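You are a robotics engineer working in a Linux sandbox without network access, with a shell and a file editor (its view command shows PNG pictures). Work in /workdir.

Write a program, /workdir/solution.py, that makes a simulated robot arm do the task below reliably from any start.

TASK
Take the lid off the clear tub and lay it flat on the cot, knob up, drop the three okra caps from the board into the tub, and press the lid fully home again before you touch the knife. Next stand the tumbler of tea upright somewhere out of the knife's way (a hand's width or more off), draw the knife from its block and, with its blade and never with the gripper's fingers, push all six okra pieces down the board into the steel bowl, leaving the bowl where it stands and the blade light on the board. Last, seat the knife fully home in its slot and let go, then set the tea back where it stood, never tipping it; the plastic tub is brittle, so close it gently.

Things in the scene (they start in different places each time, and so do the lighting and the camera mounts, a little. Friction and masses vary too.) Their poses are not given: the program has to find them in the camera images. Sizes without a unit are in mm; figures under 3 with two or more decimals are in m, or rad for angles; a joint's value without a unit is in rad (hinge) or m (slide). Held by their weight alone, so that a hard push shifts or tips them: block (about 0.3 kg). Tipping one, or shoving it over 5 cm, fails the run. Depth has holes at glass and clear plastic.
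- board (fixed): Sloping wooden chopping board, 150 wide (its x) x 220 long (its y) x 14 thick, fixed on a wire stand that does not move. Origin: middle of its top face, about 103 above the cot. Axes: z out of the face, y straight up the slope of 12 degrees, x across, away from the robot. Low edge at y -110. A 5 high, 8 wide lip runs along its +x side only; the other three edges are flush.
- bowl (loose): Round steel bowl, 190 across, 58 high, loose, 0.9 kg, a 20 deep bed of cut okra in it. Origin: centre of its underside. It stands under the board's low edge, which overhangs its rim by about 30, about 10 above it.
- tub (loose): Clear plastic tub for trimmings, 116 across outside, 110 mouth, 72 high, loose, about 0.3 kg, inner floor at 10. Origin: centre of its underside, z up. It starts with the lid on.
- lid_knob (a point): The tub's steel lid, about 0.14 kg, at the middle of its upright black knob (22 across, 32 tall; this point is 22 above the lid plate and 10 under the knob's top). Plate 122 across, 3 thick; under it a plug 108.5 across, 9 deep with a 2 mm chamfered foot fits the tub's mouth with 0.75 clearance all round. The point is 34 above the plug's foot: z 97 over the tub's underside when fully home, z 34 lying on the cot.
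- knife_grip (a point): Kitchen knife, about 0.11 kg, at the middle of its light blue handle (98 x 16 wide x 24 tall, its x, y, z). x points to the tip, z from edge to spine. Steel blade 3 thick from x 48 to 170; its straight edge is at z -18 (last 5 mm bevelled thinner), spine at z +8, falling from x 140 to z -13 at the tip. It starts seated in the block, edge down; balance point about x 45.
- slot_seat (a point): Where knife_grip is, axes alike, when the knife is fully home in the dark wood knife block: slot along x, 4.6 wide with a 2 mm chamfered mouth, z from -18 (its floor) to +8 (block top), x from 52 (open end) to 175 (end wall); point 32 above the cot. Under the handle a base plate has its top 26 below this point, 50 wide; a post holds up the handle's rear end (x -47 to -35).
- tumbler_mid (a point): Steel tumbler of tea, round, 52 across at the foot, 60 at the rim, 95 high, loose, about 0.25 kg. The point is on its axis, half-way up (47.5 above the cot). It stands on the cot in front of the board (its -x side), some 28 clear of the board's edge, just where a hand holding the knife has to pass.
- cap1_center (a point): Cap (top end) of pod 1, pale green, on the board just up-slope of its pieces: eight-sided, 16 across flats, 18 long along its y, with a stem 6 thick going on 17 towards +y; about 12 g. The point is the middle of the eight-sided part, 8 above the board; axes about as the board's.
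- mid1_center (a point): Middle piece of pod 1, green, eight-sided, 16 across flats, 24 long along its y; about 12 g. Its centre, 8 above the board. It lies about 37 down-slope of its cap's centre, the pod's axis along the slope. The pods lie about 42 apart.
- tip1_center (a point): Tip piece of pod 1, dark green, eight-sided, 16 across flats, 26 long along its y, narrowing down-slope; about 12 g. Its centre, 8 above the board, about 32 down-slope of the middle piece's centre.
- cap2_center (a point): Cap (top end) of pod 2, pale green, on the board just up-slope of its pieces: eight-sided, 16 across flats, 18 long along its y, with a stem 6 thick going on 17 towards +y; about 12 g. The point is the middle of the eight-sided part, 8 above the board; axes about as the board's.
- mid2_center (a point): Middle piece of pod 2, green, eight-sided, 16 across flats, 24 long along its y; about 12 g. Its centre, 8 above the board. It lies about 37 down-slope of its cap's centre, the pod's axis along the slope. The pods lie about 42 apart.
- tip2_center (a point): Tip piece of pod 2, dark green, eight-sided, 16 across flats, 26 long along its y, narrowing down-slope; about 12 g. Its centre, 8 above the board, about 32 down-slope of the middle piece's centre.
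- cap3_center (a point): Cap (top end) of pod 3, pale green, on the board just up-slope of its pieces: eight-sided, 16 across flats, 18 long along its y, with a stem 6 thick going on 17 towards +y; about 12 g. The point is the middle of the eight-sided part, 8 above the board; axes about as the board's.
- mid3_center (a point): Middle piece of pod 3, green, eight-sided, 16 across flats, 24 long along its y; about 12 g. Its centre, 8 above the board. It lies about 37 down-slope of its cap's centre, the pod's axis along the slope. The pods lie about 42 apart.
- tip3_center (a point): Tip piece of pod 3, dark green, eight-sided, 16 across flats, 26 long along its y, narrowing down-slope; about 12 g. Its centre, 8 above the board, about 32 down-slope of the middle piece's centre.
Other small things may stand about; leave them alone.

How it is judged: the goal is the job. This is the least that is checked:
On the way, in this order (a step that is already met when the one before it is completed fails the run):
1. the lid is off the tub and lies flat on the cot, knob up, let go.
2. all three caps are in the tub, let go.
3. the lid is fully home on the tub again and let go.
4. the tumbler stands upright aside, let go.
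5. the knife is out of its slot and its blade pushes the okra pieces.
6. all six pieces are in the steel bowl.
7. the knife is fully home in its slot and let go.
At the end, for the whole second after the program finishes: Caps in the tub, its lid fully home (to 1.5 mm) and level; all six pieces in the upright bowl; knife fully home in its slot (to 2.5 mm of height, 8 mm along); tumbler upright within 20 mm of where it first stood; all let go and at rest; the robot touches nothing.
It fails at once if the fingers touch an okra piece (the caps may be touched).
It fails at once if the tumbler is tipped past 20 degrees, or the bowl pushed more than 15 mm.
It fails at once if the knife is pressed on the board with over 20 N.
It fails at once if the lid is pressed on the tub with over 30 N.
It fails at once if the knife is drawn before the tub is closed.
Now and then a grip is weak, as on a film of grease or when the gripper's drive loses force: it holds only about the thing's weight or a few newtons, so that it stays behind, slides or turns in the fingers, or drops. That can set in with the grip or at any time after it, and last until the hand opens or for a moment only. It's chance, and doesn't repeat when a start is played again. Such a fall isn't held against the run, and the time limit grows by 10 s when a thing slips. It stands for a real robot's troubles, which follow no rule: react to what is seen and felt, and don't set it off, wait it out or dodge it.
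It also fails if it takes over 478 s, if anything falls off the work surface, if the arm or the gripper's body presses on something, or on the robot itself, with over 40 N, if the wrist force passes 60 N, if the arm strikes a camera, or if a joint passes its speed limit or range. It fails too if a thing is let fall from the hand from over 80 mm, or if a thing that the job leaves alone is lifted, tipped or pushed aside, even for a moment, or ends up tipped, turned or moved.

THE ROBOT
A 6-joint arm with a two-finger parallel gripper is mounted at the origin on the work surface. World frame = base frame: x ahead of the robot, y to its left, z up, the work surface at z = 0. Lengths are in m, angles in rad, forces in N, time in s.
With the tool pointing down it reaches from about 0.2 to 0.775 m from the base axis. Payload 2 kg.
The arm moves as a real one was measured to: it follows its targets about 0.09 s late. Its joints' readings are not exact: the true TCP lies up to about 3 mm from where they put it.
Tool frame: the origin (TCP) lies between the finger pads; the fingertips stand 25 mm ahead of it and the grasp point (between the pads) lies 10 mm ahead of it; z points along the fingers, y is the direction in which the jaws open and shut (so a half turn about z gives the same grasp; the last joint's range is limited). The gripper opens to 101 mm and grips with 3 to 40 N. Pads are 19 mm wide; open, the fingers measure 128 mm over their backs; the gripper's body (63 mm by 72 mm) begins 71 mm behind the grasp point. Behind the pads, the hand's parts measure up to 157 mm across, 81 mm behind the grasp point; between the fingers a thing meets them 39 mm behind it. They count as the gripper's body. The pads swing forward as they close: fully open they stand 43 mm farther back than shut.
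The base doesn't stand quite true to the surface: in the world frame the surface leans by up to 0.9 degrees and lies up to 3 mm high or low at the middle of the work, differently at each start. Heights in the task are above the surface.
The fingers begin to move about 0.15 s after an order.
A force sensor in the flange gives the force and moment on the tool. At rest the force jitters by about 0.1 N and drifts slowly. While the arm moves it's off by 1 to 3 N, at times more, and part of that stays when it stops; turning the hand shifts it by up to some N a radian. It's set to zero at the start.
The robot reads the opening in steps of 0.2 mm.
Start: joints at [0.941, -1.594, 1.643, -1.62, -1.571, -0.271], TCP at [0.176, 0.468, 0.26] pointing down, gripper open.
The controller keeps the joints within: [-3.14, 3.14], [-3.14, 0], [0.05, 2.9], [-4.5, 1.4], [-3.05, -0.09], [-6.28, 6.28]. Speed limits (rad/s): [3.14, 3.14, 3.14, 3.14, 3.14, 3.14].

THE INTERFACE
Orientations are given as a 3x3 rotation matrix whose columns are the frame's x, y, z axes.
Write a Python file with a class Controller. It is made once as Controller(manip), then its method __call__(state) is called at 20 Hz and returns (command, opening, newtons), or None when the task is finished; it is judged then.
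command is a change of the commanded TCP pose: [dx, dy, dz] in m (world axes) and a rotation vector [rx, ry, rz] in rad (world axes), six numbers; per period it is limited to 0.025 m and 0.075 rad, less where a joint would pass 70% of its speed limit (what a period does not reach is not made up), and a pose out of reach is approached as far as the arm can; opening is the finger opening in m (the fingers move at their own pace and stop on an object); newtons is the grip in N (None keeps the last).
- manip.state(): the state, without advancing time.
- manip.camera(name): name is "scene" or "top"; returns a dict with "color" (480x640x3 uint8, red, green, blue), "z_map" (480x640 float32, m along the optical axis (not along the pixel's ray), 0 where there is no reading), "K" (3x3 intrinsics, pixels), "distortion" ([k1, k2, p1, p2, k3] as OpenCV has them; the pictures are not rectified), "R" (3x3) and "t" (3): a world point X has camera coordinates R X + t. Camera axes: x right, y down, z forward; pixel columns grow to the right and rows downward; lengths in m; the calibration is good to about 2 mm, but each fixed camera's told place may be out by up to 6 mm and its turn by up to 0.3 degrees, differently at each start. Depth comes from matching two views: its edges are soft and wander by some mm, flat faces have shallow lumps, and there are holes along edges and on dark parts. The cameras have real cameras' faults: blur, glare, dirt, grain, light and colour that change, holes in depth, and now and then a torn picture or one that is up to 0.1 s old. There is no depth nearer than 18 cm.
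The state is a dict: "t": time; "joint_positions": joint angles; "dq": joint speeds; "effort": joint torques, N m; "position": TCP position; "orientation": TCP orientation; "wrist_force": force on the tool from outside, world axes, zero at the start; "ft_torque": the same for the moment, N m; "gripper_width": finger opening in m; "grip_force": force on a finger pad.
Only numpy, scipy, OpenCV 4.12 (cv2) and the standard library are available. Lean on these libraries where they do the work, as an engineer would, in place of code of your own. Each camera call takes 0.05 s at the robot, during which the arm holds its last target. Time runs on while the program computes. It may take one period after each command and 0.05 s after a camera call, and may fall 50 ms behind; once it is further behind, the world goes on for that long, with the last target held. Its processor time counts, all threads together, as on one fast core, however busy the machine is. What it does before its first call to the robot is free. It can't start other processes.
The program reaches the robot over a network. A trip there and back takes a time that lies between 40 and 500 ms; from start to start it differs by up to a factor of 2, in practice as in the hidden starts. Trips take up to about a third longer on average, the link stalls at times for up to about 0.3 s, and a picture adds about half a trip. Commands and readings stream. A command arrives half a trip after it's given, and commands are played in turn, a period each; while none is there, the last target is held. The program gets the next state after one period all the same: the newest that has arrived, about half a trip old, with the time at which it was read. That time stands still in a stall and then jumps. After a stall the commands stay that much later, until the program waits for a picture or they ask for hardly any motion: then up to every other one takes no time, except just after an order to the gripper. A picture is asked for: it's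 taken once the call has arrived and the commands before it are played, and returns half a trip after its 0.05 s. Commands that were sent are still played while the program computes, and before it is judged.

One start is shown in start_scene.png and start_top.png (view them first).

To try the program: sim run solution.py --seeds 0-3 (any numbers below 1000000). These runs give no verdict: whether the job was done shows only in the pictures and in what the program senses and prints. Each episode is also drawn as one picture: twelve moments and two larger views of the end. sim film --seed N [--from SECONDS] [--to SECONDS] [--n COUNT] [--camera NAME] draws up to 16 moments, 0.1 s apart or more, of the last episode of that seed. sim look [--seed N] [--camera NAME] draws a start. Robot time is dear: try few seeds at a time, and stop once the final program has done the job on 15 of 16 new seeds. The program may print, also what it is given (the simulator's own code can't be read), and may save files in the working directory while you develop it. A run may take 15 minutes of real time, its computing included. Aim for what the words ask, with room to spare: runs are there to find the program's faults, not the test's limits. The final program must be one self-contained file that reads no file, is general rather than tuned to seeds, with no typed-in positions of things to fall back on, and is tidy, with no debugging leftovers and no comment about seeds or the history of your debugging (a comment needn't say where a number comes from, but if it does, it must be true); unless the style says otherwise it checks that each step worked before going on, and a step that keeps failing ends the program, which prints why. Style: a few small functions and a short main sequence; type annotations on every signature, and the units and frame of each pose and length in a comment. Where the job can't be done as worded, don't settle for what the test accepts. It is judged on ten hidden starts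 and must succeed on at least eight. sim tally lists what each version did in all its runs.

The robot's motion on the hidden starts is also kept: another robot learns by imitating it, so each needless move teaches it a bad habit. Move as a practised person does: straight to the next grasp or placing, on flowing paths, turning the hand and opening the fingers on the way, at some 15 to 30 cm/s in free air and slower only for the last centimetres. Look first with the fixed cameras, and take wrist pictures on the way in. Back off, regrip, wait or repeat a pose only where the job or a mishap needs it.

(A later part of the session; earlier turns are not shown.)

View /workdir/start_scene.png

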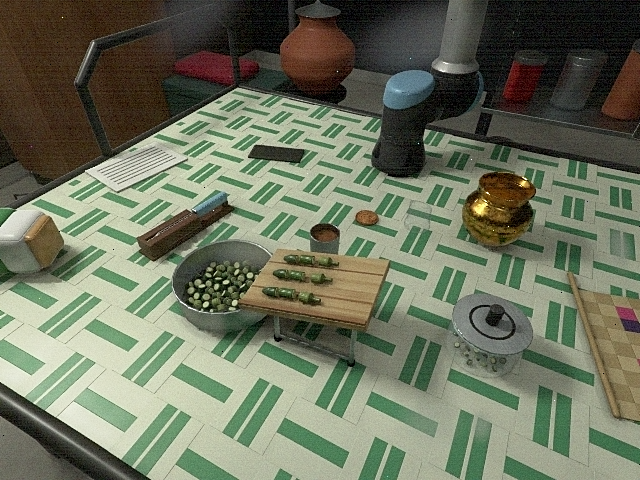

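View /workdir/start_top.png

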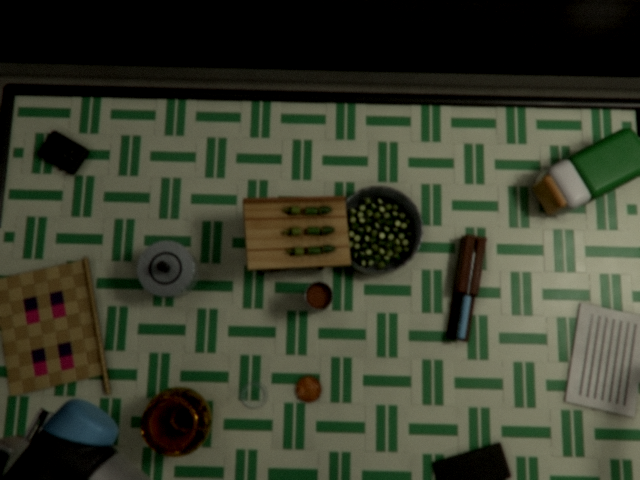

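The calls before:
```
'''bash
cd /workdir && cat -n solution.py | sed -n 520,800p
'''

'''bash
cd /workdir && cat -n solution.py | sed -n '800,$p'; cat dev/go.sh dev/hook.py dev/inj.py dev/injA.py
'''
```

```text
   520	DOWN = pose(roll=np.pi)  # the tool pointing down
   521	FINGERTIP = 0.025  # ahead of the TCP, shut
   522	
   523	
   524	def setback(opening: float) -> float:
   525	    """How far behind their shut place the pads stand, taking them to swing on 55 mm links."""
   526	    return 0.055 * (1 - np.sqrt(1 - (0.058 + opening / 0.11) ** 2))
   527	
   528	
   529	def schedule(path: Array, speed: float, ease: Pair, slow: float) -> Array:
   530	    """Where to be in each period along a polyline, the lengths in ease at its start and end taken slowly."""
   531	    length = np.r_[0, np.cumsum(np.linalg.norm(np.diff(path, axis=0), axis=1))]
   532	    s, step = np.linspace(0, length[-1] + 1e-6, 200, retstep=True)
   533	    dense = np.stack([np.interp(s, length, axis) for axis in path.T], axis=1)
   534	    bend = np.gradient(np.gradient(dense, step, axis=0), step, axis=0)
   535	    bend = np.linalg.norm(ndimage.gaussian_filter1d(bend, min(0.004 / step + 1, 50), axis=0), axis=1)
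   536	    limit = np.minimum(speed ** 2, 1.3 * ACCELERATION / (bend + 1e-6))  # of the speed squared
   537	    limit[(s < ease[0]) | (s > s[-1] - ease[1])] = slow ** 2
   538	    limit[[0, -1]] = 0
   539	    v = np.sqrt(np.min(limit + 2 * ACCELERATION * abs(s[:, None] - s), axis=1))
   540	    time = np.r_[0, np.cumsum(2 * step / (v[1:] + v[:-1]))]
   541	    at = np.interp(np.arange(0, time[-1] + 2 * PERIOD, PERIOD), time, s)
   542	    points = np.stack([np.interp(at, s, axis) for axis in dense.T], axis=1)
   543	    return ndimage.uniform_filter1d(points, 3, axis=0, mode="nearest")
   544	
   545	
   546	def arc(start: Array, goal: Array, heights: Array, outline: Array, clearance: float, hop: float, land: bool) -> list[Array]:
   547	    """Poses along the lowest smooth arch that keeps an outline (tool frame) clear of a height map.
   548	
   549	    It sets off upwards if it starts down among things, and ends downwards if it is to land; hop times
   550	    the span is how far it bulges there.
   551	    """
   552	    u = np.linspace(0, 1, 50)
   553	    bezier = np.c_[(1 - u) ** 3, 3 * u * (1 - u) ** 2, 3 * u ** 2 * (1 - u), u ** 3]
   554	    share = bezier[:, 2:].sum(1, keepdims=True)
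   555	    frames = np.tile(np.eye(4), (len(u), 1, 1))
   556	    frames[:, :3, :3] = Rotation.from_rotvec(share * turn(start, goal)).as_matrix() @ start[:3, :3]
   557	    frames[:, :2, 3] = start[:2, 3] + share * (goal - start)[:2, 3]
   558	    swept = np.array([apply(frame, outline) for frame in frames])
   559	    floor = (cv2.dilate(heights, disc(13))[cells(swept)] + clearance - swept[..., 2]).max(1)
   560	    bulges = hop * apart(start, goal) * ((floor[0] > start[2, 3] + 0.003, land))
   561	    controls = optimize.linprog(np.ones(4), np.vstack([-bezier, (1, -1, 0, 0), (0, 0, -1, 1)]), -np.r_[floor, bulges],
   562	                                bounds=[(start[2, 3], None)] * 2 + [(goal[2, 3], None)] * 2).x
   563	    frames[:, 2, 3] = bezier @ controls
   564	    return [*frames, goal]
   565	
   566	
   567	class Arm:
   568	    """Streams the commanded TCP pose, and watches the grip and the wrist force."""
   569	
   570	    def __init__(self, state: dict, base: Array) -> None:
   571	        self.state, self.base = state, base  # base takes the cot frame to the world
   572	        self.pose = self.measured()  # as last commanded
   573	        self.opening, self.newtons = state["gripper_width"], 10.0
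   574	        self.holding = False
   575	        self.lost_at = self.pose  # where the hand last lost its load
   576	        self.touched = -np.inf  # the greatest TCP height at which the held thing bore on something
   577	
   578	    def measured(self) -> Array:
   579	        return inverse(self.base) @ np.vstack([np.c_[self.state["orientation"], self.state["position"]], (0, 0, 0, 1)])
   580	
   581	    def send(self, target: Array) -> Steps:
   582	        old, new = self.base @ self.pose, self.base @ target
   583	        self.pose = target
   584	        self.state = yield np.r_[new[:3, 3] - old[:3, 3], turn(old, new)], self.opening, self.newtons
   585	
   586	    def step(self, target: Array) -> Steps:
   587	        """One period towards a pose; brakes and raises if the hand loses its load or strikes something."""
   588	        drift = (target - self.pose)[:3, 3].clip((-1, -1, 0))
   589	        yield from self.send(target)
   590	        if self.state["wrist_force"][2] > 6:
   591	            self.touched = max(self.touched, self.measured()[2, 3])
   592	        if self.state["wrist_force"][2] > 35:
   593	            yield from self.send(raised(self.measured(), 0.005))
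   594	            raise Failure("the hand struck something")
   595	        if self.holding and self.state["grip_force"] < 0.02 and self.state["gripper_width"] < self.opening + 0.0004:
   596	            self.holding, self.lost_at = False, self.measured()
   597	            for share in (0.8, 0.6, 0.4, 0.2):
   598	                yield from self.send(pose(share * drift) @ self.pose)
   599	            raise Mishap("it slipped from the fingers")
   600	
   601	    def wait(self, seconds: float, until: Callable[[], bool] = bool) -> Steps:
   602	        """Hold still for a time, or until a test passes; returns whether it did."""
   603	        for _ in range(round(seconds / PERIOD)):
   604	            yield from self.step(self.pose)
   605	            if until():
   606	                return True
   607	        return False
   608	
   609	    def follow(self, frames: Sequence[Array], speed: float = FAST, ease: Pair = (0, 0), slow: float = SLOW,
   610	               opening: float | None = None) -> Steps:
   611	        """Flow through the poses to a stop at the last; the fingers go to opening on the way."""
   612	        start = self.pose
   613	        path = np.array([np.r_[frame[:3, 3], turn(start, frame) * TURN_RADIUS] for frame in (start, *frames)])
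   614	        points = schedule(path, speed, ease, slow)
   615	        for count, point in enumerate(points):
   616	            if opening is not None and count >= 0.45 * len(points):
   617	                self.opening = opening
   618	            if count == len(points) // 2:
   619	                self.touched = -np.inf
   620	            target = pose(point[:3])
   621	            target[:3, :3] = Rotation.from_rotvec(point[3:] / TURN_RADIUS).as_matrix() @ start[:3, :3]
   622	            yield from self.step(target)
   623	
   624	    def grip(self, width: float, newtons: float, squeeze: float) -> Steps:
   625	        """Close on a thing of about a width; should it slip out, the fingers close by no more than squeeze."""
   626	        self.opening, self.newtons = width - 0.004, newtons
   627	        self.holding = yield from self.wait(2, lambda: self.state["grip_force"] > 0.5 * newtons
   628	                                            and self.state["gripper_width"] < width + 0.004)
   629	        if not self.holding:
   630	            raise Mishap("the fingers got no grip")
   631	        self.opening = min(self.state["gripper_width"], width) - squeeze
   632	
   633	    def release(self, opening: float) -> Steps:
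   634	        self.opening, self.holding = opening, False
   635	        yield from self.wait(0.3)
   636	
   637	
   638	# ---------------------------------------------------------------- handling things
   639	
   640	@dataclass(frozen=True)
   641	class Grasp:
   642	    """How a thing is held and carried. Grips are light: a thing pressed on slides before the force is high."""
   643	    point: tuple[float, float, float]  # midway between the fingertips, in the thing's frame; jaws along its y
   644	    width: float
   645	    opening: float  # on the way to it and from it
   646	    underside: Array  # points along its bottom, in the thing's frame
   647	    newtons: float = 8
   648	    squeeze: float = 0.0008  # small, so that the fingers can come down astride a thing they have dropped
   649	    clearance: float = 0.018  # over what it passes
   650	    speed: float = FAST
   651	    hop: float = 0.15
   652	
   653	    @property
   654	    def tool(self) -> Array:
   655	        """Pose of the TCP in the thing's frame."""
   656	        return raised(pose(self.point), FINGERTIP - setback(self.width)) @ DOWN
   657	
   658	
   659	LID_GRASP = Grasp((0, 0, -0.009), 0.022, 0.042, ring(0.05, -0.034, 8), newtons=7)
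   660	CAP_GRASP = Grasp((0, 0, -0.004), 0.016, 0.029, box((-0.01, 0.01), (0,), (-0.008,)), squeeze=0.004)
   661	# The tumbler travels higher than it is deep in the fingers, so that if it slides out it is not dragged over.
   662	TUMBLER_GRASP = Grasp((0, 0, 0.071), 0.060, 0.078, ring(0.014, 0, 6), clearance=0.034, speed=0.18, hop=0.05)
   663	KNIFE_GRASP = Grasp((0.035, 0, -0.009), 0.016, 0.036, box(np.linspace(-0.04, 0.16, 7), (0,), (-0.018,)))
   664	FINGERS = box((0,), (-0.03, 0, 0.03), (FINGERTIP,))  # tool frame
   665	HOVER = 0.045  # above a grasp, where the hand stops for a picture
   666	PRESS = 0.0015  # past where a thing comes to rest
   667	TRIES = 4
   668	
   669	
   670	@dataclass
   671	class Thing:
   672	    name: str
   673	    pose: Array  # where it lies, or lay when it was picked up
   674	    grasp: Grasp
   675	    fit: Callable[[Sequence[View], Array], Array]  # finds it near a guess
   676	    find: Callable[[Sequence[View]], Array]  # finds it anywhere, given the top and scene views
   677	    size: Pair = (0, 0)  # radius, and height above its origin, as an obstacle
   678	
   679	
   680	class Robot:
   681	    """The arm and the cameras together: picks, puts and looks in terms of poses as the cameras see them."""
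   682	
   683	    def __init__(self, manip: Any, state: dict) -> None:
   684	        self.manip = manip
   685	        top, scene = manip.camera("top"), manip.camera("scene")
   686	        self.mounts = {"top": level(top), "scene": level(scene)}
   687	        mounts = np.array(list(self.mounts.values()))
   688	        base = pose(mounts[:, :3, 3].mean(0))
   689	        base[:3, :3] = Rotation.from_matrix(mounts[:, :3, :3]).mean().as_matrix()
   690	        scene_view = View(scene, self.mounts["scene"])
   691	        self.mounts["top"] = self.mounts["top"] @ register(View(top, self.mounts["top"]), scene_view)
   692	        self.first_views = View(top, self.mounts["top"]), scene_view
   693	        self.arm = Arm(state, base)
   694	        self.lookout = self.arm.pose  # where the arm hides nothing from the cameras
   695	        self.heights = map_heights(*self.first_views)  # of what stays put
   696	        self.loose: list[Thing] = []  # the other obstacles
   697	        self.held: Thing | None = None
   698	        self.sightings: list[tuple[Array, Array]] = []  # (TCP position, result of sight_hand)
   699	        self.visits: list[tuple[Array, Array]] = []  # (hand pose as seen, shift used) at each pick and put
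   700	
   701	    def shift_at(self, hand: Array) -> Array:
   702	        """How far from its reading the camera sees the hand at a pose; unchanged on coming back to a place."""
   703	        for place, shift in self.visits:
   704	            if np.linalg.norm((place - hand)[:3, 3]) < 0.015:
   705	                return shift
   706	        if not self.sightings:
   707	            return np.zeros(3)
   708	        places, shifts = np.array(self.sightings).swapaxes(0, 1)
   709	        return np.average(shifts, axis=0, weights=(np.sum((places - hand[:3, 3]) ** 2, axis=1) + 0.01) ** -3)
   710	
   711	    def reach(self, place: Array, grasp: Grasp, visit: bool = False) -> Array:
   712	        """The TCP pose to command in order to hold a thing at a place."""
   713	        hand = place @ grasp.tool
   714	        shift = self.shift_at(hand)
   715	        if visit:
   716	            self.visits.append((hand, shift))
   717	        return pose(-shift) @ hand
   718	
   719	    def route(self, goal: Array, land: bool = True, sag: float = 0) -> list[Array]:
   720	        """Poses from here to a TCP pose, clear of everything; sag is how far the load hangs too low."""
   721	        heights = self.heights.copy()
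   722	        for thing in self.loose:
   723	            if thing is not self.held:
   724	                under = distance_from(thing.pose[:3, 3]) < thing.size[0]
   725	                heights[under] = heights[under].clip(thing.pose[2, 3] + thing.size[1])
   726	        if self.held is None:
   727	            return arc(self.arm.pose, goal, heights, FINGERS, Grasp.clearance, Grasp.hop, land)
   728	        grasp = self.held.grasp
   729	        outline = np.vstack([FINGERS, apply(inverse(grasp.tool), grasp.underside)])
   730	        return arc(self.arm.pose, goal, heights, outline, grasp.clearance + sag, grasp.hop, land)
   731	
   732	    def picture(self, name: str) -> View:
   733	        return View(self.manip.camera(name), self.mounts[name])
   734	
   735	    def look(self) -> Steps:
   736	        """A scene picture with the arm at rest, which also tells where the hand really is."""
   737	        for _ in range(TRIES):
   738	            yield from self.arm.wait(0.3)
   739	            view = self.picture("scene")
   740	            shift = sight_hand(view, self.arm.pose)
   741	            leeway = 0.007 if self.sightings else 0.025
   742	            if np.linalg.norm(shift - self.shift_at(self.arm.pose)) < leeway:
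   743	                self.sightings.append((self.arm.pose[:3, 3], shift))
   744	            if self.sightings:
   745	                return view
   746	        raise Failure("the camera cannot make out the hand")
   747	
   748	    def look_above(self, thing: Thing) -> Steps:
   749	        """Bring the open hand over the thing to be picked next, and look."""
   750	        hover = self.reach(thing.pose, thing.grasp) @ pose((0, 0, -HOVER))
   751	        if np.linalg.norm((hover - self.arm.pose)[:3, 3]) > 0.012:
   752	            yield from self.arm.follow(self.route(hover, land=False), opening=thing.grasp.opening)
   753	        return (yield from self.look())
   754	
   755	    def pick(self, thing: Thing) -> Steps:
   756	        hand = self.reach(thing.pose, thing.grasp, visit=True)
   757	        approach = hand @ pose((0, 0, -0.022))
   758	        above = apart(approach, self.arm.pose) < 0.02
   759	        yield from self.arm.follow([*([approach] if above else self.route(approach)), hand], ease=(0, 0.006),
   760	                                   opening=thing.grasp.opening)
   761	        yield from self.arm.grip(thing.grasp.width, thing.grasp.newtons, thing.grasp.squeeze)
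   762	        self.held = thing
   763	
   764	    def carry(self, place: Array) -> Steps:
   765	        """Take the held thing to a place and press it down there.
   766	
   767	        The last centimetres are slow, so that news of a drop arrives before the fingers reach what they dropped.
   768	        """
   769	        hand = self.reach(place, self.held.grasp, visit=True)
   770	        path = [*self.route(raised(hand, 0.03)), raised(hand, -PRESS)]
   771	        yield from self.arm.follow(path, self.held.grasp.speed, ease=(0.008, 0.046))
   772	
   773	    def let_go(self, place: Array) -> Steps:
   774	        thing, self.held = self.held, None
   775	        thing.pose = place
   776	        yield from self.arm.release(thing.grasp.opening)
   777	
   778	    def relocate(self, thing: Thing) -> Steps:
   779	        """After a mishap, see where a thing lies: from close by if that will do, else with the arm out of view."""
   780	        self.held = None
   781	        yield from self.arm.release(thing.grasp.opening)
   782	        if self.arm.pose[2, 3] < 0.16:
   783	            yield from self.arm.follow([raised(self.arm.pose, 0.17 - self.arm.pose[2, 3])])
   784	        try:
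   785	            thing.pose = thing.fit([(yield from self.look())], thing.pose)
   786	        except Mishap:
   787	            yield from self.arm.follow(self.route(self.lookout, land=False))
   788	            yield from self.arm.wait(0.3)
   789	            thing.pose = thing.find([self.picture("top"), self.picture("scene")])
   790	
   791	    def persevere(self, aim: str, thing: Thing, attempt: Callable[[], Steps]) -> Steps:
   792	        """Make an attempt; if it goes wrong, find the thing again and make another."""
   793	        for count in range(TRIES):
   794	            try:
   795	                if count:
   796	                    yield from self.relocate(thing)
   797	                return (yield from attempt())
   798	            except Mishap as mishap:
   799	                print(f"Trying to {aim}: {mishap}")
   800	        raise Failure(f"could not {aim} in {TRIES} tries")
```

```text
   800	        raise Failure(f"could not {aim} in {TRIES} tries")
   801	
   802	
   803	# ---------------------------------------------------------------- the job
   804	
   805	# Corners of the pads, knuckles and body of the hand open round a stray cap, in the cap's frame.
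   806	OPEN_HAND = np.vstack([box((-x, 0, x), (-y, -0.7 * y, 0.7 * y, y), (z,))
   807	                       for x, y, z in ((0.01, 0.032, 0.014), (0.013, 0.049, 0.03), (0.019, 0.038, 0.075))])
   808	MAX_DROOP = 0.1  # of the knife in the fingers
   809	# The hand's way into the slot, heel first so that the slot guides the blade: (height above home, tip-up angle).
   810	SLOT_ENTRY = ((0.032, 0.08), (0.018, 0.06), (0.006, 0), (-PRESS, 0))
   811	
   812	
   813	def stroke(board: Array, okra: Array) -> list[Array]:
   814	    """Poses of knife_grip at the start and end of a sweep of the okra (board frame) over the board's low edge.
   815	
   816	    The edge skims 3.5 mm above the board, and the fingers keep to the side of the nearest piece.
   817	    """
   818	    x = min(okra[:, 0].max() + 0.006 - 0.17, okra[:, 0].min() - 0.06, 0.063 - 0.17)
   819	    return [board @ pose((x, y, 0.018 + 0.0035)) for y in (okra[:, 1].max() + 0.014, -0.118)]
   820	
   821	
   822	class Job:
   823	    """What lies where, and the steps of the task. Each step ends with a look from above the next one's thing."""
   824	
   825	    def __init__(self, robot: Robot) -> None:
   826	        self.robot, self.arm, views = robot, robot.arm, robot.first_views
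   827	        self.board = find_board(views)
   828	        across = yaw_of(self.board)
   829	        along = across + np.pi / 2
   830	        self.okra = find_okra(views, self.board)
   831	        self.caps = []
   832	        for centre in find_caps(self.okra):
   833	            over_lip = 0.003 * (centre[0] > 0.03)
   834	            self.caps.append(Thing("cap", self.board @ pose(centre + (0, 0, over_lip), np.pi / 2), CAP_GRASP,
   835	                                   partial(fit_cap, self.board), self.find_stray_cap))
   836	        self.tub = fit_lid(views[1:], find_lid(along, views))  # as the pose of lid_knob when home
   837	        self.lid = Thing("lid", self.tub, LID_GRASP, fit_lid, partial(find_lid, along), (0.063, 0.01))
   838	        self.tea_home = find_tumbler(across, views)
   839	        self.tea = Thing("tumbler", self.tea_home, TUMBLER_GRASP, fit_tumbler, partial(find_tumbler, across),
   840	                         (0.032, 0.095))
   841	        self.seat = find_seat(views)
   842	        self.knife = Thing("knife", self.seat, KNIFE_GRASP, self.locate_knife, self.locate_knife)
   843	        self.droop = 0.0
   844	
   845	        room = map_room(*views, robot.heights)
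   846	        robot.heights[distance_from(self.tea_home[:3, 3]) < 0.045] = 0
   847	        robot.heights[distance_from(self.tub[:3, 3]) < 0.066] = TUB_HEIGHT
   848	        robot.loose = [self.lid, self.tea]
   849	        self.lid_rest = pose(free_spot(room, self.tub, 0.072) + (0, 0, KNOB_ON_COT), along)
   850	        room = out_of_way(room, robot.heights, self.tea_home, [self.seat, *stroke(self.board, self.okra)])
   851	        self.tea_aside = pose(free_spot(room, self.tea_home, 0.065), across)
   852	
   853	    def locate_knife(self, views: Sequence[View], *_: Array) -> Array:
   854	        self.seat = fit_seat(views, self.seat)
   855	        return fit_knife(views, self.seat)
   856	
   857	    def find_stray_cap(self, views: Sequence[View]) -> Array:
   858	        """Pose to take a dropped cap at, with the fingers clear of walls and pieces; the tub's if it went in."""
   859	        points = grid((0.2, 0.82), (-0.56, 0.56), 0.008, 0.002)
   860	        bowl = self.board @ pose((0, -0.175, 0))
   861	        for frame, radius, height in ((bowl, 0.09, 0.02), (self.lid.pose, 0.061, 0.012), (self.tub, 0.062, np.nan)):
   862	            points[np.linalg.norm(points[..., :2] - frame[:2, 3], axis=2) < radius, 2] += height
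   863	        x, y, _ = np.moveaxis(apply(inverse(pose(self.board[:3, 3], yaw_of(self.board))), points), 2, 0)
   864	        on_board = (abs(x) < 0.075) & (abs(y) < 0.108)
   865	        points[on_board, 2] = BOARD_HEIGHT + 0.008 + y[on_board] * np.tan(BOARD_SLOPE)
   866	        stray = find_stray(self.robot.first_views, views, points)
   867	        if stray is None:
   868	            if apart(self.arm.lost_at, self.tub) > 0.12:
   869	                raise Mishap("the cap is not to be seen")
   870	            return self.tub
   871	        centre, yaw = stray
   872	        heights = cv2.dilate(np.maximum(map_heights(*views), self.robot.heights), disc(3))
   873	        pieces = apply(self.board, find_okra(views, self.board))
   874	        pieces = pieces[np.linalg.norm(pieces - centre, axis=1) > 0.016]
   875	        for twist in (0, 0.3, -0.3, 0.6, -0.6):
   876	            cap = pose(centre + (0, 0, 0.002), (yaw + twist) % np.pi)
   877	            hand = apply(cap, OPEN_HAND)
   878	            near_piece = np.all(abs(apply(inverse(cap), pieces)[:, :2]) < (0.015, 0.036), axis=1).any()
   879	            if np.all(heights[cells(hand)] < hand[:, 2]) and not near_piece:
   880	                return cap
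   881	        raise Failure("the cap has fallen where the fingers cannot take it")
   882	
   883	    def lay_lid_aside(self, next_thing: Thing) -> Steps:
   884	        if self.lid.pose[2, 3] != KNOB_ON_COT:
   885	            yield from self.robot.pick(self.lid)
   886	            yield from self.robot.carry(self.lid_rest)
   887	            yield from self.robot.let_go(self.lid_rest)
   888	        view = yield from self.robot.look_above(next_thing)
   889	        seen = fit_lid([view], self.lid.pose)
   890	        if seen[2, 3] != KNOB_ON_COT:
   891	            raise Mishap("the lid does not lie flat")
   892	        if apart(seen, self.lid.pose) > 0.003:
   893	            self.lid.pose = seen
   894	        self.tub = fit_tub(view, self.tub)
   895	
   896	    def bin_cap(self, cap: Thing, spot: Array) -> Steps:
   897	        """Drop a cap at a spot (in the frame of lid_knob at home); the fingers tell that it got there."""
   898	        if cap.pose is self.tub:
   899	            return
   900	        if tilt_of(cap.pose) == 0:  # a stray, which may lie askew
   901	            cap.grasp = replace(CAP_GRASP, opening=0.036)
   902	        yield from self.robot.pick(cap)
   903	        place = self.tub @ pose(spot)
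   904	        try:
   905	            yield from self.arm.follow(self.robot.route(self.robot.reach(place, CAP_GRASP)))
   906	        except Mishap:
   907	            if apart(self.arm.lost_at, self.tub) > 0.035:
   908	                raise
   909	        yield from self.robot.let_go(place)
   910	
   911	    def close_tub(self) -> Steps:
   912	        if self.lid.pose[2, 3] not in (KNOB_ON_TUB, KNOB_ON_COT):
   913	            yield from self.lay_lid_aside(self.lid)  # levels it, and shows where the tub stands
   914	        if self.lid.pose[2, 3] != KNOB_ON_TUB:
   915	            yield from self.robot.pick(self.lid)
   916	            yield from self.robot.carry(self.tub)
   917	            yield from self.work_lid_home()
   918	            yield from self.robot.let_go(self.tub)
   919	        view = yield from self.robot.look_above(self.tea)
   920	        if fit_lid([view], self.tub)[2, 3] != KNOB_ON_TUB:
   921	            raise Mishap("the lid is not fully home")
   922	
   923	    def work_lid_home(self) -> Steps:
   924	        """Feel the press; if the lid bore on the rim too early, work it round in a small circle until it is in."""
   925	        arm, pressed = self.arm, self.arm.pose
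   926	        yield from arm.wait(1.2, lambda: arm.measured()[2, 3] < pressed[2, 3] + 0.001)
   927	        if arm.touched > pressed[2, 3] + PRESS + 0.002:
   928	            circle = [pose(point) @ pressed for point in ring(0.0035, 0, 12)]
   929	            yield from arm.follow([raised(frame, -0.0002 * count) for count, frame in enumerate(circle * 2)]
   930	                                  + [raised(pressed, -0.006)], SLOW)
   931	
   932	    def move_tea(self, place: Array, next_thing: Thing) -> Steps:
   933	        if apart(self.tea.pose, place) > 0.008:
   934	            yield from self.robot.pick(self.tea)
   935	            yield from self.robot.carry(place)
   936	            yield from self.robot.let_go(place)
   937	        seen = fit_tumbler([(yield from self.robot.look_above(next_thing))], place)
   938	        if apart(seen, place) > 0.008:
   939	            raise Mishap("the tumbler stands off its place")
   940	
   941	    def draw_knife(self) -> Steps:
   942	        yield from self.robot.pick(self.knife)
   943	        yield from self.arm.follow([raised(self.arm.pose, 0.045)], ease=(0.01, 0))
   944	
   945	    def look_at_knife(self) -> Steps:
   946	        """Look, and measure how the held knife hangs."""
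   947	        view = yield from self.robot.look()
   948	        knife = pose(self.robot.shift_at(self.arm.pose)) @ self.arm.pose @ inverse(KNIFE_GRASP.tool)
   949	        self.droop = measure_droop(view, knife, self.robot.heights)
   950	        return view
   951	
   952	    def sheathe_knife(self) -> Steps:
   953	        """Lower the knife into its slot and let go. One that has turned is set in short, to be taken afresh."""
   954	        short = 0.012 if self.droop > MAX_DROOP else 0.0015
   955	        sag = 0.135 * np.sin(max(self.droop, 0))
   956	        home = self.robot.reach(self.seat, KNIFE_GRASP) @ pose((-short, 0, 0))
   957	        path = [home @ pose((0, 0, -height), pitch=pitch) for height, pitch in SLOT_ENTRY]
   958	        if apart(self.arm.pose, home) > 0.03:
   959	            path = self.robot.route(raised(path[0], sag), sag=sag) + path
   960	        yield from self.arm.follow(path, ease=(0, 0.05 + sag))
   961	        yield from self.robot.let_go(self.seat)
   962	
   963	    def clear_board(self) -> Steps:
   964	        yield from self.draw_knife()
   965	        for count in range(TRIES):
   966	            view = yield from self.look_at_knife()
   967	            if count:
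   968	                self.seat = fit_seat([view], self.seat)
   969	            okra = find_okra([view], self.board)
   970	            if len(okra) < 100:
   971	                return
   972	            if self.droop > MAX_DROOP:
   973	                yield from self.sheathe_knife()
   974	                raise Mishap("the knife turned in the fingers")
   975	            start, end = (self.robot.reach(frame, KNIFE_GRASP) for frame in stroke(self.board, okra))
   976	            path = [*self.robot.route(start @ pose((0, 0, -0.02))), start, end, raised(end, 0.04)]
   977	            yield from self.arm.follow(path, ease=(0, apart(start, end) + 0.06), slow=0.08)
   978	        raise Failure("okra stays on the board")
   979	
   980	    def seat_knife(self) -> Steps:
   981	        if self.robot.held is None and not np.allclose(self.knife.pose, self.seat):
   982	            yield from self.draw_knife()
   983	            yield from self.look_at_knife()
   984	        if self.robot.held is not None:
   985	            yield from self.sheathe_knife()
   986	        if not np.allclose(self.locate_knife([(yield from self.robot.look_above(self.tea))]), self.seat):
   987	            raise Mishap("the knife is not fully home")
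   988	
   989	    def run(self) -> Steps:
   990	        persevere = self.robot.persevere
   991	        yield from self.robot.look_above(self.lid)
   992	        yield from persevere("lay the lid aside", self.lid, partial(self.lay_lid_aside, self.caps[0]))
   993	        for cap, spot in zip(self.caps, ring(0.014, -0.042, 3)):
   994	            yield from persevere("drop a cap into the tub", cap, partial(self.bin_cap, cap, spot))
   995	        yield from persevere("close the tub", self.lid, self.close_tub)
   996	        yield from persevere("stand the tea aside", self.tea, partial(self.move_tea, self.tea_aside, self.knife))
   997	        yield from persevere("clear the board", self.knife, self.clear_board)
   998	        yield from persevere("seat the knife", self.knife, self.seat_knife)
   999	        yield from persevere("set the tea back", self.tea, partial(self.move_tea, self.tea_home, self.tea))
  1000	        print("Done: every step was checked.")
  1001	
  1002	
  1003	def main(manip: Any, state: dict) -> Steps:
  1004	    for _ in range(TRIES):
  1005	        try:
  1006	            job = Job(Robot(manip, state))
  1007	        except (Mishap, cv2.error) as mishap:
  1008	            print(f"Looking over the cot: {mishap}")
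  1009	        else:
  1010	            return (yield from job.run())
  1011	    raise Failure("could not find everything on the cot")
  1012	
  1013	
  1014	class Controller:
  1015	    def __init__(self, manip: Any) -> None:
  1016	        self.manip = manip
  1017	        self.steps: Steps | None = None
  1018	
  1019	    def __call__(self, state: dict) -> Order | None:
  1020	        try:
  1021	            if self.steps is None:
  1022	                self.steps = main(self.manip, state)
  1023	                return next(self.steps)
  1024	            return self.steps.send(state)
  1025	        except Failure as failure:
  1026	            print(f"Stopped: {failure}")
  1027	        except StopIteration:
  1028	            pass
  1029	        return None
#!/bin/bash
# usage: go.sh seeds [inject-file]
cd /workdir; cat solution.py $2 dev/hook.py > dev/built.py; sim run dev/built.py --seeds $1

# ---- development harness (not part of the solution)
import pickle as _pk, time as _tm, traceback as _tb, inspect as _ins
_Base = Controller
class _Manip:
    def __init__(s, m, owner): s.m, s.o = m, owner
    def state(s): return s.m.state()
    def camera(s, name):
        shot = s.m.camera(name); job = s.o.job()
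        s.o.shots.append(dict(name=name, shot=shot, t=s.m.state()['t'], hand=job.arm.pose.copy() if job and hasattr(job,'arm') else None))
        return shot
_jobs = []
_init = Job.__init__
def _spy(self, *a, **k):
    _jobs.append(self); _init(self, *a, **k)
Job.__init__ = _spy
class Controller(_Base):
    def __init__(s, manip):
        s.log, s.shots = [], []
        super().__init__(_Manip(manip, s))
    def job(s): return _jobs[-1] if _jobs else None
    def where(s):
        g, out = s.steps, []
        while g is not None and getattr(g, 'gi_frame', None):
            out.append(f"{g.gi_code.co_name}:{g.gi_frame.f_lineno}"); g = g.gi_yieldfrom
        return out
    def __call__(s, state):
        t0 = _tm.process_time()
        try: r = super().__call__(state)
        except Exception:
            print(_tb.format_exc()); r = None
        job = s.job()
        if r is not None:
            if 'INJECT' in globals(): r = INJECT(s, job, state, r)
            if len(s.shots) > s.saved:
                s.saved = len(s.shots)
                if 'INJECT' in globals(): s.save(job)
            s.log.append(dict(state=state, cmd=job.arm.pose.copy(), order=r, where=s.where(), cpu=_tm.process_time()-t0))
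        else:
            print(s.save(job))
        return r
    saved = 0
    def save(s, job):
        name = 'run_%04d' % (int(abs(s.shots[0]['shot']['t'][0])*1e6) % 10000)
        keep = {k: v for o in (job, job.robot) for k, v in vars(o).items() if isinstance(v, np.ndarray) or k in ('mounts', 'sightings')}; keep['things'] = [t.pose for t in (*job.caps, job.lid, job.tea, job.knife)] if hasattr(job, 'knife') else []
        if job and hasattr(job, 'arm'): keep['base'] = job.arm.base
        try: _pk.dumps(keep)
        except Exception: keep = {k: v for k, v in keep.items() if isinstance(v, np.ndarray) or k in ('mounts','sightings','caps')}
        _pk.dump(dict(log=s.log, shots=s.shots, job=keep), open(f'/workdir/data/{name}.pkl', 'wb')); return name

# ---- fault injection (development only)
# PLAN: list of (function name on the stack, nth grip within it, metres moved from the grip, kind)
_st = dict(was=False, counts={}, p0=None, open=0, todo=None)
def INJECT(c, job, state, r):
    arm = job.arm; names = [w.split(':')[0] for w in c.where()]
    step = next((n for n in names if n in ('lay_lid_aside','bin_cap','close_tub','move_tea','clear_board','seat_knife')), None)
    if arm.holding and not _st['was']:
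        k = _st['counts'][step] = _st['counts'].get(step, 0) + 1
        _st['p0'] = arm.pose[:3,3].copy(); _st['todo'] = PLAN.get((step, k))
    _st['was'] = arm.holding
    if _st['todo'] is not None and arm.holding:
        d, n = _st['todo']
        if np.linalg.norm((arm.pose[:3,3] - _st['p0'])[:2]) >= d:
            _st['open'] = n; _st['todo'] = None; print('inject', step, round(state['t'],1), arm.pose[:3,3].round(3))
    if _st['open'] > 0:
        _st['open'] -= 1
        return r[0], r[1] + 0.008, r[2]
    return r

# ---- fault injection (development only)
# PLAN: list of (function name on the stack, nth grip within it, metres moved from the grip, kind)
_st = dict(was=False, counts={}, p0=None, open=0, todo=None)
def INJECT(c, job, state, r):
    arm = job.arm; names = [w.split(':')[0] for w in c.where()]
    step = next((n for n in names if n in ('lay_lid_aside','bin_cap','close_tub','move_tea','clear_board','seat_knife')), None)
    if arm.holding and not _st['was']:
        k = _st['counts'][step] = _st['counts'].get(step, 0) + 1
        _st['p0'] = arm.pose[:3,3].copy(); _st['todo'] = PLAN.get((step, k))
    _st['was'] = arm.holding
    if _st['todo'] is not None and arm.holding:
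        d, n = _st['todo']
        if np.linalg.norm((arm.pose[:3,3] - _st['p0'])[:2]) >= d:
            _st['open'] = n; _st['todo'] = None; print('inject', step, round(state['t'],1), arm.pose[:3,3].round(3))
    if _st['open'] > 0:
        _st['open'] -= 1
        return r[0], r[1] + 0.008, r[2]
    return r
PLAN = {('lay_lid_aside',1):(0,16), ('lay_lid_aside',2):(.11,6), ('bin_cap',1):(0,14), ('bin_cap',2):(.16,5), ('bin_cap',4):(.06,5), ('bin_cap',6):(.25,5),
        ('move_tea',1):(0,16), ('move_tea',2):(.06,6), ('clear_board',1):(0,16)}
```

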